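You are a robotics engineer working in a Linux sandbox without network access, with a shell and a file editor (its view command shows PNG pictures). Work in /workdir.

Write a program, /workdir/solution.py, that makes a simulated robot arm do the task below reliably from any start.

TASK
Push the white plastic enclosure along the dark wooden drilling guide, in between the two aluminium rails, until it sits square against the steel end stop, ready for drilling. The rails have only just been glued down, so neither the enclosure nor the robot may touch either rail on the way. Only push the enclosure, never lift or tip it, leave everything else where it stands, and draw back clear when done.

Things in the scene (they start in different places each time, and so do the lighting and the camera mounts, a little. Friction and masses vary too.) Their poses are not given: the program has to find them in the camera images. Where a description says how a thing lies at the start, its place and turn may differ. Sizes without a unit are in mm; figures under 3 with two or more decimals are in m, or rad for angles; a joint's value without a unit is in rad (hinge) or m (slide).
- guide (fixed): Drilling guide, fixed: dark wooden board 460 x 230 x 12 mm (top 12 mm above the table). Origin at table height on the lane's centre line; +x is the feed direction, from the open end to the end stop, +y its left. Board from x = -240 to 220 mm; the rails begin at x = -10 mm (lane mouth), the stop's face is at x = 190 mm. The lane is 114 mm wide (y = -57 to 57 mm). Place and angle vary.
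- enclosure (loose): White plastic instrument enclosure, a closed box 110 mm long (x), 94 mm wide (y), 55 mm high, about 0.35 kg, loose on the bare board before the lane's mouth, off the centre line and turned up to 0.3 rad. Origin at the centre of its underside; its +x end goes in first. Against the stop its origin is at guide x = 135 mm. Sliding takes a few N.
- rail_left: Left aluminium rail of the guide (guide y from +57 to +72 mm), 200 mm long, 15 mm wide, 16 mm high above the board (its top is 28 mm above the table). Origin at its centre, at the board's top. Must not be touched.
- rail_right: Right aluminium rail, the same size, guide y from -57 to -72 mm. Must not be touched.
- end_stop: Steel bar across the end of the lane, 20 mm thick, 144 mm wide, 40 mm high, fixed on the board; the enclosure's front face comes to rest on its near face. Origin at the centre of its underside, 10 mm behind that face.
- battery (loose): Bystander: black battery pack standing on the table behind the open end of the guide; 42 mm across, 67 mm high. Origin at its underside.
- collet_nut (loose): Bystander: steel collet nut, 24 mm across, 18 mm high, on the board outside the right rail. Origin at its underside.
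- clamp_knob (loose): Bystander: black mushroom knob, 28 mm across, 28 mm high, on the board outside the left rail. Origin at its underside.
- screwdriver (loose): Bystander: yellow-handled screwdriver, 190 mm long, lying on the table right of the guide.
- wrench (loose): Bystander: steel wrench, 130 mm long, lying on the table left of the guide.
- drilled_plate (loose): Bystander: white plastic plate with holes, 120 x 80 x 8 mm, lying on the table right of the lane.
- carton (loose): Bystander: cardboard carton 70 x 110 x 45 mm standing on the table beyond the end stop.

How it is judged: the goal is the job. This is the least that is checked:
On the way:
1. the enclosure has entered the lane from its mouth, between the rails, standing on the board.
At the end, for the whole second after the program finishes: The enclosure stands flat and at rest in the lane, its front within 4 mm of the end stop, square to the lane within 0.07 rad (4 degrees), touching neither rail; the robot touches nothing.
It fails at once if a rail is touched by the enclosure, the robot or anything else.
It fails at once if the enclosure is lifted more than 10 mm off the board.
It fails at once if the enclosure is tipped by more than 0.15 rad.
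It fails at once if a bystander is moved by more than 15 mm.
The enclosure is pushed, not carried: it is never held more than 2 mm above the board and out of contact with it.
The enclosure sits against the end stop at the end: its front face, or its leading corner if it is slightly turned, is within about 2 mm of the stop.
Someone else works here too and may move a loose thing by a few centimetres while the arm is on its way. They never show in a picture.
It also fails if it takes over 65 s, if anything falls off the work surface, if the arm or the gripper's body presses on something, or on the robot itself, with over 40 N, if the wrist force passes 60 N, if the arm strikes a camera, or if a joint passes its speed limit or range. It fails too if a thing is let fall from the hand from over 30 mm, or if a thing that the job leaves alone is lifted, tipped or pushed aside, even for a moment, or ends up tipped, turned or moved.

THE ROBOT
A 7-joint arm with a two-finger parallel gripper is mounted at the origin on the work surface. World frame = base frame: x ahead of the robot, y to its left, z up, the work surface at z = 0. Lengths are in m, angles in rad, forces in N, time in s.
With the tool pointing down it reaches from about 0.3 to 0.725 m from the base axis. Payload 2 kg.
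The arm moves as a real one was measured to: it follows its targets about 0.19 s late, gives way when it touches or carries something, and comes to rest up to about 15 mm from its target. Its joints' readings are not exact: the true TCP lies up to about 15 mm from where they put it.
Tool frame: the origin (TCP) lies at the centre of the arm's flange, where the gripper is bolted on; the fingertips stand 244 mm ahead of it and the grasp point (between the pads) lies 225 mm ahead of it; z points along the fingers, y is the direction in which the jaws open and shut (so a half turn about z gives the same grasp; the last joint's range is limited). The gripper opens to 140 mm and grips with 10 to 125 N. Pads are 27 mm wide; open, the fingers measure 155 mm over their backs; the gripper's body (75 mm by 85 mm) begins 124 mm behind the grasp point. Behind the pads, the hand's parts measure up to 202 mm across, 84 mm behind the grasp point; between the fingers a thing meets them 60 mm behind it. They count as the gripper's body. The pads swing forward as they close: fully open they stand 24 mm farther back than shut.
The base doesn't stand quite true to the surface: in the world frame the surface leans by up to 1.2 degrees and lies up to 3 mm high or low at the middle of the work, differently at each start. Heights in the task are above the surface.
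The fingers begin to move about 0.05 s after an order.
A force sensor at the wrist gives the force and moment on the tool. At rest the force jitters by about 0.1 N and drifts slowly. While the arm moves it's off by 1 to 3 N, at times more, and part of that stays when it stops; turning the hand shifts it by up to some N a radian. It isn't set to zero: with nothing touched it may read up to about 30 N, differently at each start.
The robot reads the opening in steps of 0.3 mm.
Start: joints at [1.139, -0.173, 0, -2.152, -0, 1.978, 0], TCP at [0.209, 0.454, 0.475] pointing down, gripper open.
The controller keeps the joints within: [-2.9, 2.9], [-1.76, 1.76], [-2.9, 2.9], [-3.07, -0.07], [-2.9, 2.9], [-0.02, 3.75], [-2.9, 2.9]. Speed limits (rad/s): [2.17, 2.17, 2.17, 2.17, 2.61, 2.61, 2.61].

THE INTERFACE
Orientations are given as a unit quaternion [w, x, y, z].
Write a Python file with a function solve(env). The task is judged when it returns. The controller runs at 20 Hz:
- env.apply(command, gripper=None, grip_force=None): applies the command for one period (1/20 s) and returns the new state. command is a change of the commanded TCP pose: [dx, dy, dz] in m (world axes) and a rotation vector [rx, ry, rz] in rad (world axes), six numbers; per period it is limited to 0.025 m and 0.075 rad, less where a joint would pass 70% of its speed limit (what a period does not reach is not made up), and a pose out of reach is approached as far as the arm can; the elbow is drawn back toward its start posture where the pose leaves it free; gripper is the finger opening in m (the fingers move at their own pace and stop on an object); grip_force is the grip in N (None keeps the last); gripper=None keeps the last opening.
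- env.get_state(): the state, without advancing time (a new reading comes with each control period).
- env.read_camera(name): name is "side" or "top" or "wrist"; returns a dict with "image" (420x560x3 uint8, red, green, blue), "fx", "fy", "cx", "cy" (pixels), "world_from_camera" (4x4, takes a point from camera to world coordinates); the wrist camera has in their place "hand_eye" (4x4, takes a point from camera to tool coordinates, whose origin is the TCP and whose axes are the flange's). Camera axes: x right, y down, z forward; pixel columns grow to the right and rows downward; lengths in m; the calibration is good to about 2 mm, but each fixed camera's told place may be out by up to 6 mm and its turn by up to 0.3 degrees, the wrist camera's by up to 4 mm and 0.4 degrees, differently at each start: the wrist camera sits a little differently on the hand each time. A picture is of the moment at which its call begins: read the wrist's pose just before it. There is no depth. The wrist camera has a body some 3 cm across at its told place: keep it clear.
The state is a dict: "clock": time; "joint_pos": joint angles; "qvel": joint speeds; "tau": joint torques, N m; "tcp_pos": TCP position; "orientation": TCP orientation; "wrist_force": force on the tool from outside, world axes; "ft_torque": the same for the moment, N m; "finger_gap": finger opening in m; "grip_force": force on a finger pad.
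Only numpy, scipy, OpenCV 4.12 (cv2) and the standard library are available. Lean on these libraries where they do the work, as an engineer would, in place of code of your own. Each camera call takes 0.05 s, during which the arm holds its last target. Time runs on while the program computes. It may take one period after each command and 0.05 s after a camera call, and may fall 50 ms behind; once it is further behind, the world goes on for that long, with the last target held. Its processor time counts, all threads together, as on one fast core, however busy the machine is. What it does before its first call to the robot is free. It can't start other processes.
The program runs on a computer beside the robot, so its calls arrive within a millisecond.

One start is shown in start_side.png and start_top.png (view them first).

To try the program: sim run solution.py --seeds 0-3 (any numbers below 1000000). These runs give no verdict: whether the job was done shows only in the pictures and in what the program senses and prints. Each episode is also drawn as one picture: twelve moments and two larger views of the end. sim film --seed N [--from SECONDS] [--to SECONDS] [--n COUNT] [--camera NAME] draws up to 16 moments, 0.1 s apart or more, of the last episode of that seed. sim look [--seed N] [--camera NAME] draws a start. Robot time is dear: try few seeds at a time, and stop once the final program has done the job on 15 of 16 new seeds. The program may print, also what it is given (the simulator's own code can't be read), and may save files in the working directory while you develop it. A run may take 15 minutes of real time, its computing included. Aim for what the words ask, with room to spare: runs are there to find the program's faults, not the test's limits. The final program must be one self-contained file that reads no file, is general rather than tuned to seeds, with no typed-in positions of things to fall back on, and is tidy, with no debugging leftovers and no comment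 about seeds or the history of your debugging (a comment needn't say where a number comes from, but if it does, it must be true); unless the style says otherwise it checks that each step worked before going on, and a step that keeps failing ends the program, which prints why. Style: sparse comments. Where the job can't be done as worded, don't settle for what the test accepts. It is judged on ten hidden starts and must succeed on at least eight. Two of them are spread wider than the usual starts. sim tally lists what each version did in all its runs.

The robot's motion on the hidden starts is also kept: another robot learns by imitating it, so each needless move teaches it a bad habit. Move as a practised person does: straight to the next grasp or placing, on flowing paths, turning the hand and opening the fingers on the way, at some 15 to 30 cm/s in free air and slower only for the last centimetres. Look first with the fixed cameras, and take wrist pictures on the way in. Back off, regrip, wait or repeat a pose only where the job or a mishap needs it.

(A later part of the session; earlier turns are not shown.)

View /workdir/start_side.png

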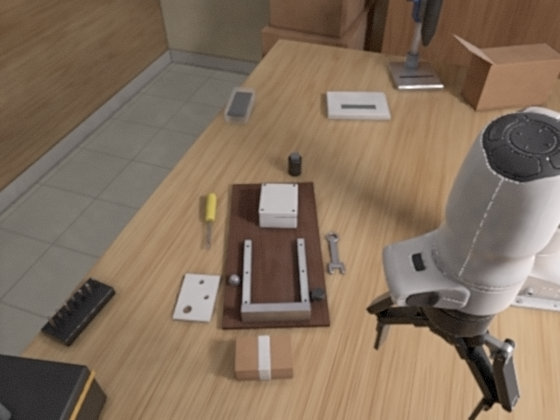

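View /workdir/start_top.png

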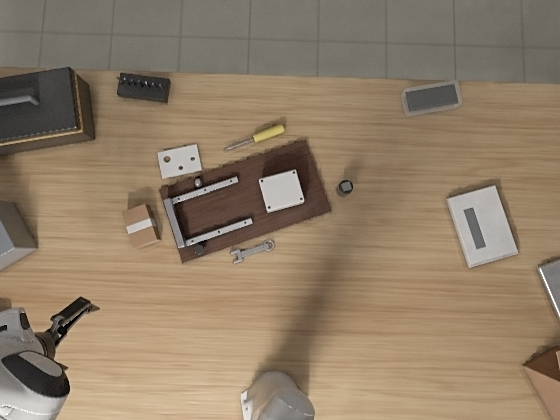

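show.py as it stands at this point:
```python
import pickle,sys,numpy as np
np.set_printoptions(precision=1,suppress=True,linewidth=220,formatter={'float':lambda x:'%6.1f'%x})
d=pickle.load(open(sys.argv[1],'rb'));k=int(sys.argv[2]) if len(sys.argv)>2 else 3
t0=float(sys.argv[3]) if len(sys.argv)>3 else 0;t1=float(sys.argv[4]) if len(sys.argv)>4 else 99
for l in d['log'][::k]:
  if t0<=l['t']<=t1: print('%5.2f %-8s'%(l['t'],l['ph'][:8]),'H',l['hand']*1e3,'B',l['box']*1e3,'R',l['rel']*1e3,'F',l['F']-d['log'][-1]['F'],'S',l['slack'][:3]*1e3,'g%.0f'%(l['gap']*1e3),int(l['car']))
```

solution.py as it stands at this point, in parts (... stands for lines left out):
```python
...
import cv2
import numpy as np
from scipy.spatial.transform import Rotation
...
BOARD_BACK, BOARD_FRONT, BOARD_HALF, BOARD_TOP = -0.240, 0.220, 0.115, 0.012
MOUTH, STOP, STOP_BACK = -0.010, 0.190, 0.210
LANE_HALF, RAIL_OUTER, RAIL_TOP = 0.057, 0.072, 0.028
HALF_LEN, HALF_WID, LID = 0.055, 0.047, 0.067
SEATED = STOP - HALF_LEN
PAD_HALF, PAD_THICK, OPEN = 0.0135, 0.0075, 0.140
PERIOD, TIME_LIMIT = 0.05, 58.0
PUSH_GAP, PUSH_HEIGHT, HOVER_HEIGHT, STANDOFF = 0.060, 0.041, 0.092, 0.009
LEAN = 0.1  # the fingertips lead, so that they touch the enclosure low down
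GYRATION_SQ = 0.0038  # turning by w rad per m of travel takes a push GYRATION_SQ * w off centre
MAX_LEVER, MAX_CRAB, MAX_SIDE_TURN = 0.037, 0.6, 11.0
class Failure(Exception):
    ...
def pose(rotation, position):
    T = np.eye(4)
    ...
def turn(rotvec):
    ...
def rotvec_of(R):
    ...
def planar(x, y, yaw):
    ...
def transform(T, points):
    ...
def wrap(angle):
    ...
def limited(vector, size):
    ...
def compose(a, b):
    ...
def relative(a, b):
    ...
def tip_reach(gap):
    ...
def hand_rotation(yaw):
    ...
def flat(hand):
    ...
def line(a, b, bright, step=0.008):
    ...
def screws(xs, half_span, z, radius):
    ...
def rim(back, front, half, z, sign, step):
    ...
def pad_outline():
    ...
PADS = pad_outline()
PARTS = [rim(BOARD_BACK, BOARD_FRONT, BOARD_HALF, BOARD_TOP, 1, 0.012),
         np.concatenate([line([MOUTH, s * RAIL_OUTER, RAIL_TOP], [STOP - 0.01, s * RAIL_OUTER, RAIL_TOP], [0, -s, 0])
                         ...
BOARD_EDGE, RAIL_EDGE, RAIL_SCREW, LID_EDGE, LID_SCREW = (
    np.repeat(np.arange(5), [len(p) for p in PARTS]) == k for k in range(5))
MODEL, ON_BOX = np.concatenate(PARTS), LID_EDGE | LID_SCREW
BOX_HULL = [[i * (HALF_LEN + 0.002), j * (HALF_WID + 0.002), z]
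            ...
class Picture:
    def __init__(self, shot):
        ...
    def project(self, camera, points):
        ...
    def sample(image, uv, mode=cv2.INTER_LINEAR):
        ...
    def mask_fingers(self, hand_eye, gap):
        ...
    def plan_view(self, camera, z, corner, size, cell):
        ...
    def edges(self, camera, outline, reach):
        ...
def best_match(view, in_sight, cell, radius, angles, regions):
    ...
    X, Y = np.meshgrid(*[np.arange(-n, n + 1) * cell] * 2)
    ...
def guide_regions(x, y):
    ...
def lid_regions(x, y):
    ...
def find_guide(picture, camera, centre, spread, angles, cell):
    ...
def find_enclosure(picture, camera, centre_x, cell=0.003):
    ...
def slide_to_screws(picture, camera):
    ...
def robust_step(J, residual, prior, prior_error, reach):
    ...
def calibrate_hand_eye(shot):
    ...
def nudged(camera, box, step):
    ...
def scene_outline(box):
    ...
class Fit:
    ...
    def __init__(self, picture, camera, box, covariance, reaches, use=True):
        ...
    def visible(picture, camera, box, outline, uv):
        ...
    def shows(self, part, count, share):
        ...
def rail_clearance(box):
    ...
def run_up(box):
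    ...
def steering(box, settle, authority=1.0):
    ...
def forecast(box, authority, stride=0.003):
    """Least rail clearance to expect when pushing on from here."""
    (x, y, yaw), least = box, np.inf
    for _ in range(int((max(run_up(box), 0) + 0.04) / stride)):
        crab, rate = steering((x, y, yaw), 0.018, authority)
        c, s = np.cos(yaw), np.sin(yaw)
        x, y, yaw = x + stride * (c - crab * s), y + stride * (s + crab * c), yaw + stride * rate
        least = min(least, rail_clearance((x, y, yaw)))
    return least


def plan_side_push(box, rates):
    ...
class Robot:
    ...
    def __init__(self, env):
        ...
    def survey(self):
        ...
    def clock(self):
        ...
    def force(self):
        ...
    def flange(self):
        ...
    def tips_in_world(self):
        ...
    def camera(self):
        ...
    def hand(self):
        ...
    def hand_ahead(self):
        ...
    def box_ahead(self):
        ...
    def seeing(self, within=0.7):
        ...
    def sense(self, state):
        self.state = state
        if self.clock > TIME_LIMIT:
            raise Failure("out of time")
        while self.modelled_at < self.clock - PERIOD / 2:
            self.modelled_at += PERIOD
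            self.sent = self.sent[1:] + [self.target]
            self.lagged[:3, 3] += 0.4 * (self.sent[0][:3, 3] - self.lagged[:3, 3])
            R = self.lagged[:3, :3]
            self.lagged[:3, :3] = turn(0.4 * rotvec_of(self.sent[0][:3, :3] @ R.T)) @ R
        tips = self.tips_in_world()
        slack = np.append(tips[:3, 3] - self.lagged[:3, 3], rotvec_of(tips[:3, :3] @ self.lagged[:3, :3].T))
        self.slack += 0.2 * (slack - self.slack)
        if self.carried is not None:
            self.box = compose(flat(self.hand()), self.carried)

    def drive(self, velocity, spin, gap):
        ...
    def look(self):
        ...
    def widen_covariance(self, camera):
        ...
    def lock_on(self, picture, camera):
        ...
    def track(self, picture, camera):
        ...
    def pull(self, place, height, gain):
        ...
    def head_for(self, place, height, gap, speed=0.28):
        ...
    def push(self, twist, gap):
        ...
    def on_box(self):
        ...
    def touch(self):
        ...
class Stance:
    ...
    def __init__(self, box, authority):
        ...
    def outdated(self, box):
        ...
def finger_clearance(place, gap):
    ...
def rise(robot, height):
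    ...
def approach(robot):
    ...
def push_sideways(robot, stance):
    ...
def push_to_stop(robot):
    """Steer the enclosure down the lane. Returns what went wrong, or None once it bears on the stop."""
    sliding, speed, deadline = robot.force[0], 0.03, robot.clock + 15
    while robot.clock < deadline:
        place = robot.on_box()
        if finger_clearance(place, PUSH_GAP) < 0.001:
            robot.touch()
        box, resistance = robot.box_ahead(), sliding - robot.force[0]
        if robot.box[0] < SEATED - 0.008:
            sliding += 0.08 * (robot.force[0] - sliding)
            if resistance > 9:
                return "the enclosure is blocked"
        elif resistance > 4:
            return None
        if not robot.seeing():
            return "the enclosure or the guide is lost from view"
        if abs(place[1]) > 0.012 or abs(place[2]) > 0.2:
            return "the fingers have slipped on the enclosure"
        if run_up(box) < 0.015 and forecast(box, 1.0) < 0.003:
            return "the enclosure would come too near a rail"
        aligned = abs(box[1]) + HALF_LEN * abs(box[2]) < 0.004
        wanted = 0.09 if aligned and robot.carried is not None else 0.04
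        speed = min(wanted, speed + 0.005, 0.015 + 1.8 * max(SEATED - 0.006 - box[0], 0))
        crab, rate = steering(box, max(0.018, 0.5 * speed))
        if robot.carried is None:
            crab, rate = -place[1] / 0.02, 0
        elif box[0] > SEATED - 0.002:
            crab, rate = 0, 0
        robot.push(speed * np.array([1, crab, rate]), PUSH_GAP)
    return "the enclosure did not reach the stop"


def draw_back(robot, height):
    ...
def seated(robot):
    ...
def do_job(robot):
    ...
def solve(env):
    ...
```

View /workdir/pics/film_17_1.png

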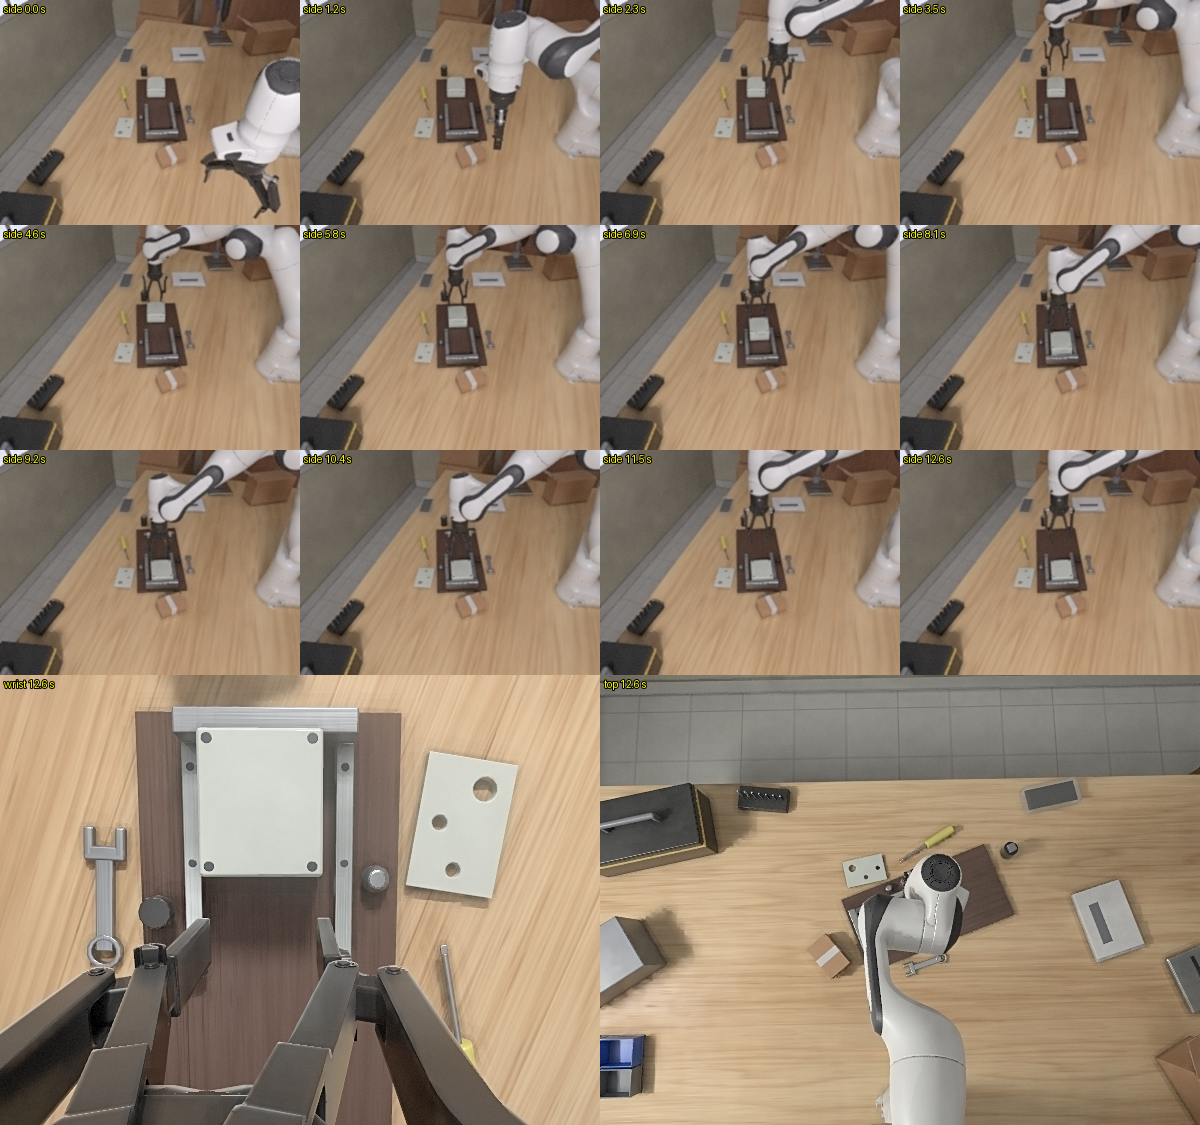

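```bash
cd /workdir; python3 - <<'E'
s=open('solution.py').read()
s=s.replace("self.slack += 0.2 * (slack","self.slack += 0.45 * (slack")
s=s.replace("steering(box, max(0.018, 0.5 * speed))","steering(box, 0.003 + 0.3 * speed)")
s=s.replace("steering((x, y, yaw), 0.018, authority)","steering((x, y, yaw), 0.015, authority)")
s=s.replace("crab, rate = -place[1] / 0.02, 0","crab, rate = -relative(box, flat(robot.hand_ahead()))[1] / 0.008, 0")
s=s.replace("0.015 + 1.8 * max(SEATED - 0.006 - box[0], 0))","0.018 + 2.2 * max(SEATED - 0.003 - box[0], 0))")
open('solution.py','w').write(s)
E
rm r/*; cat solution.py hook.py > dev.py; sim run dev.py --seeds 0,9,2;  python3 show.py r/$(ls -t r|tail -1) 3 2.2
```

```text
seed 0: ran (19.72 s, 0.07 s of it while the program computed)
  peaks (forces smoothed over 0.04 s; joint_speed as a share of its limit): {'wrist_N': 7.87, 'joint_speed': 0.28}
  printed:
    done: 0.3 mm from the stop, -0.000 rad off square, 8.8 mm from the nearer rail
    r/1897409.pkl minclr 1.0 nofit [1.8, 1.9] cpu 0.024
    approach 0.1 [-0.12   0.029  0.133]; push_sideways 3.7 [-0.119  0.029  0.138]; rise 6.4 [-0.12   0.024  0.128]; approach 7.0 [-0.119  0.024  0.129]; push_sideways 8.5 [-0.12   0.024  0.129]; push_to_stop 11.7 [-0.118  0.011  0.09 ]; draw_back 17.1 [ 0.135 -0.001 -0.001]
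seed 9: stopped at 27.55 s: the program stopped with an error, or used up its computing time (27.55 s)
  peaks (forces smoothed over 0.04 s; joint_speed as a share of its limit): {'wrist_N': 2.28, 'joint_speed': 0.29}
  printed:
    Traceback (most recent call last):
      File "/workdir/dev.py", line 713, in solve
        pickle.dump(dict(log=LOG,pics=PICS,first=e.first,end={n:env.read_camera(n) for n in('top','side','wrist')}),open(name,'wb'))
        ~~~~~~~~~~~^^^^^^^^^^^^^^^^^^^^^^^^^^^^^^^^^^^^^^^^^^^^^^^^^^^^^^^^^^^^^^^^^^^^^^^^^^^^^^^^^^^^^^^^^^^^^^^^^^^^^^^^^^^^^^^^^
    OSError: [Errno 27] File too large
    stopped: the enclosure is not in place after five tries
seed 2: stopped at 26.90 s: the program stopped with an error, or used up its computing time (26.9 s)
  peaks (forces smoothed over 0.04 s; joint_speed as a share of its limit): {'wrist_N': 17.81, 'joint_speed': 0.38}
  printed:
    Traceback (most recent call last):
      File "/workdir/dev.py", line 713, in solve
        pickle.dump(dict(log=LOG,pics=PICS,first=e.first,end={n:env.read_camera(n) for n in('top','side','wrist')}),open(name,'wb'))
        ~~~~~~~~~~~^^^^^^^^^^^^^^^^^^^^^^^^^^^^^^^^^^^^^^^^^^^^^^^^^^^^^^^^^^^^^^^^^^^^^^^^^^^^^^^^^^^^^^^^^^^^^^^^^^^^^^^^^^^^^^^^^
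    OSError: [Errno 27] File too large
    the enclosure is blocked
    the enclosure is blocked
    the enclosure is blocked
    the enclosure is blocked
    the enclosure is blocked
    stopped: the enclosure is not in place after five tries
seed 0 drawn, picture: /workdir/pics/film_20_0.png
seed 2 drawn, picture: /workdir/pics/film_20_2.png
seed 9 drawn, picture: /workdir/pics/film_20_9.png
3 run
 2.25 approach H [ -33.7  111.1  864.8  153.5] B [-119.7   29.5  132.5] R [  96.0   69.5  732.2] F [   3.5   -4.6    1.9] S [  -8.4    3.5    3.1] g140 0
 2.45 approach H [ -63.9   73.5  655.8  145.8] B [-119.7   29.5  132.5] R [  61.0   36.2  523.3] F [   3.6   -2.6   -0.1] S [  -9.9    1.9    6.3] g140 0
 2.65 approach H [ -85.4   41.3  452.8  128.4] B [-118.9   29.5  135.0] R [  34.8    7.2  317.8] F [   1.8   -3.5    0.1] S [  -9.7    1.5    7.4] g140 0
 2.85 approach H [ -97.6   24.0  281.7  106.6] B [-119.0   29.3  135.3] R [  20.6   -8.1  146.4] F [   0.8   -2.9    0.1] S [  -7.7   -0.7    3.0] g140 0
 3.05 approach H [-101.4   17.0  187.2   93.7] B [-119.1   29.0  136.4] R [  15.9  -14.3   50.8] F [   1.4   -1.8    0.7] S [  -5.6   -2.0    0.4] g140 0
 3.25 approach H [-100.2   13.0  143.5   76.2] B [-119.1   28.9  136.7] R [  16.5  -18.4    6.8] F [   1.8   -1.6    0.6] S [  -0.8   -1.7    6.3] g140 0
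 3.45 approach H [-101.1   17.6  120.8   53.0] B [-119.3   28.8  137.4] R [  16.4  -13.6  -16.6] F [   1.9   -0.3    0.2] S [  -1.2   -0.5    3.6] g140 0
 3.65 approach H [-102.4   19.9  119.6   42.0] B [-119.3   28.7  137.7] R [  15.6  -11.1  -18.1] F [   1.9   -0.6   -1.0] S [  -2.3    0.3    0.1] g140 0
 3.85 push_sid H [-103.1   18.5  124.6   41.2] B [-119.3   28.7  137.9] R [  14.7  -12.3  -13.3] F [   1.9   -1.2    0.1] S [  -2.8    0.1    0.1] g140 0
 4.05 push_sid H [-102.6   14.4  125.5   42.5] B [-119.3   28.7  137.9] R [  14.6  -16.4  -12.4] F [   2.2   -0.8    0.1] S [  -6.8    1.1    1.2] g140 0
 4.25 push_sid H [-101.3    5.0  125.9   43.6] B [-119.3   28.7  138.0] R [  14.6  -25.9  -12.0] F [   1.8   -0.6    1.3] S [  -7.4    1.6    2.7] g140 0
 4.45 push_sid H [-102.9    4.0  129.9   41.4] B [-119.3   28.6  138.1] R [  12.9  -26.6   -8.2] F [   2.4   -1.2   -0.7] S [  -2.8    0.8    1.9] g140 0
 4.65 push_sid H [-104.4   12.3  132.6   36.4] B [-119.3   28.6  138.1] R [  12.5  -18.3   -5.5] F [   2.1   -1.2   -0.7] S [   2.3   -1.1   -1.4] g140 0
 4.85 push_sid H [-106.7   21.2  134.9   33.7] B [-119.3   28.6  138.1] R [  11.5   -9.1   -3.2] F [   1.9   -1.2   -0.7] S [   3.7   -0.0   -5.9] g140 0
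 5.05 push_sid H [-126.3   23.3  137.4   35.9] B [-119.8   23.4  131.6] R [  -6.5    0.7    5.9] F [   1.9   -1.0   -0.4] S [   5.1    6.3   -6.4] g140 0
 5.25 push_sid H [-164.2   17.8  128.7   40.2] B [-120.1   23.6  130.2] R [ -44.5    0.1   -1.5] F [  -1.3   -1.9    0.7] S [   4.8    3.3   -5.1] g140 0
 5.45 push_sid H [-187.6   16.3  122.6   41.4] B [-119.7   23.9  129.6] R [ -68.4    1.3   -7.0] F [   0.7   -0.8    0.3] S [   2.2   -1.3   -4.8] g140 0
 5.65 push_sid H [-192.5   15.7  125.1   41.8] B [-119.6   24.1  129.2] R [ -73.4    1.1   -4.1] F [   1.8   -0.6    0.2] S [   1.5   -0.6   -4.5] g140 0
 5.85 push_sid H [-192.3   14.4  137.9   39.6] B [-119.5   24.2  128.7] R [ -73.4   -0.4    9.2] F [   2.3   -1.3   -0.5] S [   2.7    1.3   -5.5] g125 0
 6.05 push_sid H [-193.7   12.2  144.5   38.4] B [-119.5   24.3  128.5] R [ -75.1   -2.5   16.1] F [   2.2   -1.1    0.2] S [   4.6    1.2   -7.5] g95 0
 6.25 push_sid H [-195.6   11.7  143.3   39.8] B [-119.6   24.3  128.5] R [ -77.1   -2.8   14.8] F [   1.6   -0.9    0.2] S [   5.7    0.1   -7.5] g65 0
 6.45 rise     H [-196.1   12.8  138.3   42.0] B [-119.5   24.4  128.3] R [ -77.4   -1.8    9.9] F [   2.3   -1.0   -0.1] S [   6.0   -0.3   -6.7] g60 0
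 6.65 rise     H [-195.4   15.0  137.9   53.4] B [-119.4   24.4  128.2] R [ -76.5    0.4    9.7] F [   2.3   -2.0   -0.6] S [   4.9    0.7  -12.6] g60 0
 6.85 rise     H [-194.1   11.9  136.8   78.5] B [-119.5   24.4  128.1] R [ -75.6   -2.9    8.7] F [   2.4   -2.5    1.7] S [   6.9    1.0  -10.2] g60 0
 7.05 approach H [-194.2   11.4  134.8   92.6] B [-119.4   24.4  128.6] R [ -75.8   -3.3    6.2] F [   1.4   -1.2    0.8] S [   8.1    0.5   -4.9] g60 0
 7.25 approach H [-180.2   11.8  129.3   98.6] B [-119.5   24.4  129.0] R [ -61.8   -4.7    0.3] F [   1.9   -0.6   -1.1] S [   6.6   -4.7   -4.0] g82 0
 7.45 approach H [-139.8   15.5  131.8  104.9] B [-119.6   24.3  128.1] R [ -21.1   -6.2    3.7] F [   4.4   -0.0    0.2] S [   5.6   -6.0   -1.7] g112 0
 7.65 approach H [-108.5   23.8  139.5  108.9] B [-119.6   24.1  128.0] R [  11.0   -1.7   11.5] F [   3.0   -0.2   -0.2] S [   2.4    3.2    4.3] g140 0
 7.85 approach H [-105.3   22.1  135.1   99.1] B [-119.4   24.1  127.8] R [  13.7   -3.9    7.4] F [   2.7   -1.7    0.9] S [  -0.4    2.9    5.4] g140 0
 8.05 approach H [-107.0   18.2  121.3   77.1] B [-119.4   24.1  127.8] R [  11.6   -7.4   -6.5] F [   2.6   -0.6   -1.0] S [  -1.1   -0.7    8.1] g140 0
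 8.25 approach H [-106.8   18.1  110.6   51.9] B [-119.4   23.9  127.4] R [  11.8   -7.3  -16.9] F [   1.4   -1.7   -0.5] S [  -3.5   -2.4    4.2] g140 0
 8.45 approach H [-104.0   18.2  114.5   40.2] B [-119.7   23.7  129.1] R [  14.8   -7.5  -14.6] F [   1.9   -0.4   -0.1] S [  -5.0   -2.2   -0.3] g140 0
 8.65 push_sid H [-101.7   16.7  120.5   39.9] B [-119.7   23.7  129.3] R [  16.9   -9.3   -8.8] F [   1.1   -1.1   -0.6] S [  -6.4   -1.3   -0.7] g140 0
 8.85 push_sid H [-100.3    9.0  121.7   42.9] B [-119.7   23.6  129.5] R [  17.3  -17.1   -7.8] F [   2.2   -0.1   -0.5] S [  -8.0   -0.6    1.6] g140 0
 9.05 push_sid H [ -98.6   -1.1  121.7   43.6] B [-119.2   21.3  129.7] R [  17.6  -24.9   -8.0] F [   0.9    1.3    2.2] S [  -7.6   -0.5    3.0] g140 1
 9.25 push_sid H [ -97.3   -9.3  107.9   42.6] B [-119.2   21.2  129.8] R [  17.8  -33.1  -21.9] F [   1.8    0.3    2.1] S [  -7.4    0.4    2.8] g140 0
 9.45 push_sid H [ -98.3   -6.1  104.7   38.9] B [-119.2   21.2  129.9] R [  17.3  -29.8  -25.2] F [   2.0   -0.8    0.7] S [  -0.0   -1.8    0.9] g140 0
 9.65 push_sid H [ -99.4    5.5  108.3   33.7] B [-119.2   21.2  130.0] R [  17.7  -18.1  -21.7] F [   1.3   -1.7   -0.1] S [   4.3   -2.6   -4.2] g140 0
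 9.85 push_sid H [-101.9   16.2  118.5   34.6] B [-119.2   21.2  130.0] R [  16.6   -7.2  -11.5] F [   2.4   -0.7    0.6] S [   4.3   -1.2   -7.1] g140 0
10.05 push_sid H [-122.0   18.8  128.3   39.1] B [-119.2   21.2  130.0] R [  -3.0   -2.0   -1.7] F [   3.8    0.1   -0.4] S [   4.7    5.1   -5.7] g140 0
10.25 push_sid H [-160.9   14.2  127.0   42.0] B [-118.1   10.4   93.3] R [ -42.2    7.7   33.7] F [   0.8    1.0    0.2] S [   3.8    1.2   -4.0] g140 0
10.45 push_sid H [-187.6   13.0  109.5   42.5] B [-118.3   10.8   91.4] R [ -68.8    8.5   18.1] F [   1.6   -0.3   -0.7] S [  -1.2   -3.7   -3.6] g140 0
10.65 push_sid H [-191.9   10.7  102.4   44.0] B [-118.3   10.9   90.1] R [ -73.3    6.4   12.3] F [   2.1   -1.5    0.6] S [  -3.7   -2.3   -2.2] g140 0
10.85 push_sid H [-191.4    5.1  102.3   42.5] B [-118.3   11.0   89.8] R [ -73.3    0.6   12.5] F [   1.5   -0.7   -0.3] S [  -1.6   -0.8   -1.5] g125 0
11.05 push_sid H [-191.3    1.6  100.1   39.5] B [-118.3   11.1   89.8] R [ -73.5   -2.9   10.3] F [   2.5   -1.8    0.0] S [   1.4   -0.0   -3.6] g95 0
11.25 push_sid H [-192.4    0.4   95.5   37.9] B [-118.3   11.1   89.5] R [ -74.8   -4.1    6.0] F [   1.9   -0.8   -0.0] S [   3.6   -0.2   -5.3] g65 0
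11.45 push_sid H [-193.4    0.8   92.0   38.5] B [-118.3   11.2   89.5] R [ -75.7   -3.6    2.5] F [   1.8   -0.7   -0.7] S [   5.0   -0.4   -6.2] g60 0
11.65 push_to_ H [-193.6    1.7   89.8   39.2] B [-118.2   11.1   89.5] R [ -76.0   -2.6    0.3] F [   2.2   -0.9    0.2] S [   5.9   -0.0   -6.9] g60 0
11.85 push_to_ H [-190.3    1.8   88.7   40.5] B [-118.1   11.1   89.4] R [ -72.7   -2.8   -0.7] F [   1.4   -0.9    0.2] S [   6.8   -1.2   -6.5] g60 0
12.05 push_to_ H [-183.3    1.9   89.4   41.4] B [-116.6   11.3   90.1] R [ -67.2   -3.3   -0.7] F [   1.3   -0.9   -1.1] S [   8.5   -2.1   -5.8] g60 1
12.25 push_to_ H [-177.5    2.2   79.6   41.4] B [-110.0   11.0   83.4] R [ -68.1   -3.2   -3.8] F [   1.8   -0.5   -0.1] S [   8.3   -4.1   -5.7] g60 1
12.45 push_to_ H [-170.4    2.5   62.9   41.3] B [-102.6   10.3   67.1] R [ -68.1   -3.2   -4.2] F [   1.0    0.2    0.2] S [   7.0   -4.7   -5.6] g60 1
12.65 push_to_ H [-162.4    3.0   45.8   41.3] B [ -94.6    9.6   49.9] R [ -68.1   -3.2   -4.1] F [   1.4   -0.7   -0.0] S [   5.7   -4.3   -5.5] g60 1
12.85 push_to_ H [-154.1    3.5   28.5   41.2] B [ -86.2    9.0   32.6] R [ -68.1   -3.2   -4.1] F [   0.9   -0.3   -0.1] S [   3.8   -3.3   -5.4] g60 1
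13.05 push_to_ H [-146.1    4.3   14.9   41.1] B [ -78.1    8.8   18.9] R [ -68.1   -3.2   -3.9] F [   0.7   -1.1    0.0] S [   1.3   -2.2   -5.3] g60 1
13.25 push_to_ H [-138.3    5.0    6.3   41.1] B [ -70.3    8.9   10.0] R [ -68.1   -3.2   -3.7] F [   1.0   -0.6   -0.3] S [  -1.6   -1.2   -5.1] g60 1
13.45 push_to_ H [-130.6    5.2    0.9   41.5] B [ -62.5    8.7    4.5] R [ -68.1   -3.2   -3.6] F [   1.8    0.3   -0.0] S [  -4.4   -0.1   -4.7] g60 1
13.65 push_to_ H [-122.8    4.1   -1.4   42.3] B [ -54.7    7.5    2.5] R [ -68.1   -3.2   -3.9] F [   0.8   -0.2   -1.4] S [  -6.3    0.7   -3.8] g60 1
13.85 push_to_ H [-115.2    2.3   -3.0   43.4] B [ -47.2    5.8    1.0] R [ -68.0   -3.4   -4.0] F [   1.1    0.0   -0.4] S [  -7.3    0.9   -2.4] g60 1
14.05 push_to_ H [-107.6    0.8   -4.2   44.4] B [ -39.5    4.4   -0.9] R [ -68.1   -3.7   -3.4] F [   1.6    0.2   -0.8] S [  -8.2    0.8   -0.9] g60 1
14.25 push_to_ H [ -98.1   -0.6   -4.8   44.5] B [ -30.0    3.1   -1.9] R [ -68.0   -3.8   -2.9] F [   0.8   -0.6   -0.3] S [  -9.0    0.1    0.3] g60 1
14.45 push_to_ H [ -85.5   -2.3   -4.7   44.6] B [ -17.5    1.4   -1.7] R [ -68.0   -3.8   -3.0] F [   0.9   -0.3   -0.2] S [  -9.1   -0.8    1.3] g60 1
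14.65 push_to_ H [ -69.8   -3.6   -4.0   44.5] B [  -1.8    0.1   -1.1] R [ -68.0   -3.7   -2.9] F [   0.3   -0.4    0.8] S [  -8.8   -1.5    2.2] g60 1
14.85 push_to_ H [ -52.4   -4.3   -3.5   44.4] B [  15.6   -0.7   -0.9] R [ -68.0   -3.7   -2.6] F [   0.4    0.1    0.7] S [  -8.4   -2.0    3.2] g60 1
15.05 push_to_ H [ -35.4   -4.7   -2.8   44.3] B [  32.6   -1.0   -0.1] R [ -68.0   -3.7   -2.7] F [  -0.5   -0.3    2.6] S [  -8.0   -2.5    4.2] g60 1
15.25 push_to_ H [ -18.3   -4.6   -3.3   44.2] B [  49.7   -1.0   -0.4] R [ -68.0   -3.7   -2.8] F [   1.0   -0.7    1.6] S [  -7.9   -3.3    5.1] g60 1
15.45 push_to_ H [  -1.0   -4.0   -3.4   43.2] B [  67.0   -0.4   -0.1] R [ -68.0   -3.6   -3.4] F [   1.3   -0.9    2.2] S [  -8.1   -3.8    5.3] g60 1
15.65 push_to_ H [  16.5   -3.5   -3.6   42.2] B [  84.5   -0.0    0.3] R [ -68.0   -3.5   -4.0] F [  -0.2   -2.1    1.0] S [  -8.3   -4.0    5.0] g60 1
15.85 push_to_ H [  33.9   -3.5   -3.7   41.5] B [ 101.9   -0.0    0.1] R [ -68.0   -3.5   -3.8] F [   0.7   -0.5    1.5] S [  -8.3   -4.3    4.9] g60 1
16.05 push_to_ H [  48.6   -3.7   -3.9   40.8] B [ 116.7   -0.2    0.3] R [ -68.1   -3.4   -4.2] F [  -0.0   -0.9    1.6] S [  -7.7   -3.6    4.7] g60 1
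16.25 push_to_ H [  57.9   -4.1   -4.5   40.0] B [ 125.9   -0.6   -0.8] R [ -68.0   -3.5   -3.7] F [  -0.0   -0.9    1.7] S [  -7.1   -3.3    4.1] g60 1
16.45 push_to_ H [  63.3   -4.5   -4.5   39.8] B [ 131.3   -1.0   -0.6] R [ -68.0   -3.6   -3.9] F [  -0.2   -0.1    1.4] S [  -6.5   -3.5    3.7] g60 1
16.65 push_to_ H [  67.1   -4.8   -4.3   39.8] B [ 135.1   -1.2   -0.7] R [ -67.9   -3.6   -3.6] F [  -2.8   -0.3    2.8] S [  -6.1   -3.7    3.5] g60 1
16.85 push_to_ H [  67.1   -4.8   -4.3   39.8] B [ 134.9   -1.2   -0.6] R [ -67.9   -3.7   -3.7] F [  -2.7    1.0    3.4] S [  -7.0   -6.3    3.2] g60 1
17.05 draw_bac H [  67.1   -4.8   -4.4   39.8] B [ 134.9   -1.2   -0.6] R [ -67.8   -3.7   -3.8] F [  -4.7    1.3    4.3] S [  -8.2   -9.5    3.0] g60 0
17.25 draw_bac H [  66.4   -4.9   -5.7   39.3] B [ 134.8   -1.2   -0.7] R [ -68.4   -3.8   -5.0] F [   1.7   -0.1   -0.1] S [  -6.8   -6.2    2.3] g60 0
17.45 draw_bac H [  61.8   -7.1  -11.4   38.7] B [ 134.8   -1.2   -0.7] R [ -73.0   -6.0  -10.7] F [   1.1   -0.2   -0.7] S [  -3.0   -0.7    1.1] g60 0
17.65 draw_bac H [  55.6  -11.5  -10.2   42.6] B [ 134.9   -1.2   -0.6] R [ -79.3  -10.4   -9.6] F [   2.2   -0.3   -1.9] S [   1.5   -0.9   -7.1] g60 0
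17.85 draw_bac H [  51.7  -12.5   -5.9   72.4] B [ 134.9   -1.2   -0.9] R [ -83.2  -11.4   -5.0] F [   3.0   -1.1   -1.1] S [   5.0   -1.7  -16.9] g60 0
18.05 draw_bac H [  49.7  -11.4   -1.7  120.8] B [ 134.9   -1.2   -0.7] R [ -85.2  -10.2   -1.0] F [   1.3    0.1    1.7] S [   8.0   -2.0  -11.7] g60 0
```

View /workdir/pics/film_20_2.png

```bash
cd /workdir; ls -la r; cat > ov.py <<'E'
import pickle,sys,numpy as np,cv2
import solution as S
def load(f):
    d=pickle.load(open(f,'rb'))
    for p in d['pics']:
        if p['img'].ndim<3:p['img']=cv2.imdecode(p['img'],1)
    return d
def pic(p):
    K=p['K'];P=S.Picture(dict(image=p['img'],fx=K[0,0],fy=K[1,1],cx=K[0,2],cy=K[1,2]));P.clear=np.unpackbits(p['clear']).reshape(420,560);return P
if __name__=='__main__':
  d=load(sys.argv[1]);ims=[]
  for t in map(float,sys.argv[2:]):
    p=min(d['pics'],key=lambda p:abs(p['t']-t));P=pic(p)
    f=S.Fit(P,p['c0'],p['b0'],p['P'],(10,5,3))
    im=p['img'][...,::-1].copy();cv2.drawContours(im,cv2.findContours(P.clear,0,1)[0],-1,(255,0,0))
    for uv,v,a in zip(P.project(f.camera,S.scene_outline(f.box)[:,0]),f.in_sight,f.agree):
        if v:cv2.circle(im,tuple(uv.round().astype(int)),1,(0,255,0) if a else (0,0,255),-1)
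    cv2.putText(im,'%.2f %d/%d %d/%d'%(p['t'],f.agree[S.ON_BOX].sum(),f.in_sight[S.ON_BOX].sum(),f.agree[~S.ON_BOX].sum(),f.in_sight[~S.ON_BOX].sum()),(5,410),0,.7,(0,255,255),2)
    ims.append(im)
  while len(ims)%3:ims.append(ims[0]*0)
  cv2.imwrite('z.png',np.vstack([np.hstack(ims[i:i+3]) for i in range(0,len(ims),3)]))
E
python3 ov.py r/1897409.pkl 1.8 2.2 2.8 3.5 4.2 9.2
```

View /workdir/z.png

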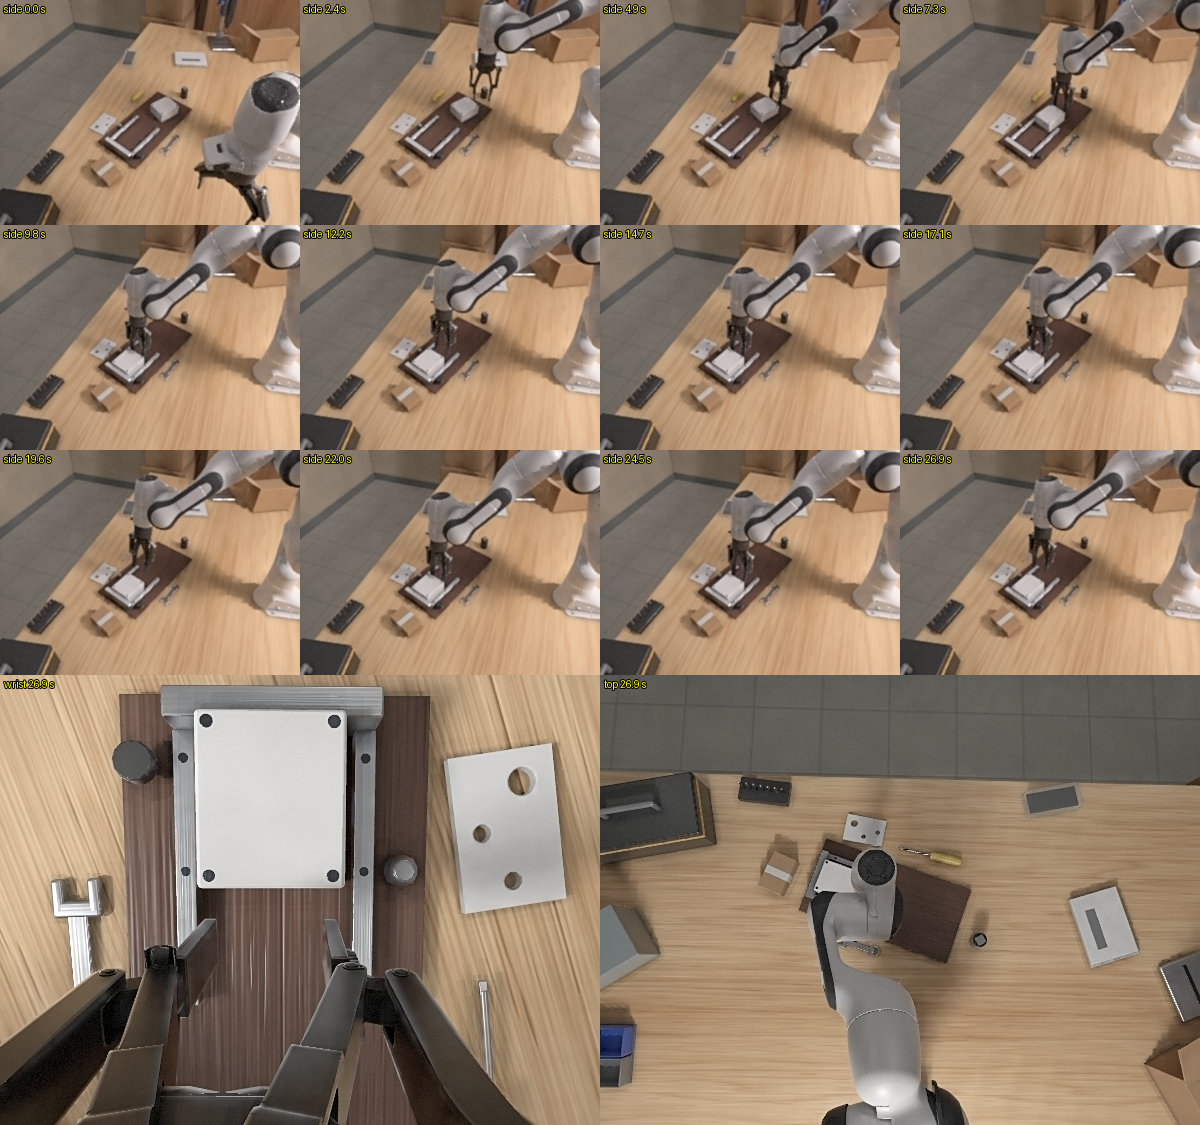

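```text
total 194508
drwxr-xr-x 2 agent agent     4096 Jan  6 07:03 .
drwxr-xr-x 5 agent agent     4096 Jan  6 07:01 ..
-rw-r--r-- 1 agent agent 64947648 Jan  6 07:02 1897409.pkl
-rw-r--r-- 1 agent agent 67108864 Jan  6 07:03 1902005.pkl
-rw-r--r-- 1 agent agent 67108864 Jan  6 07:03 1902286.pkl
```

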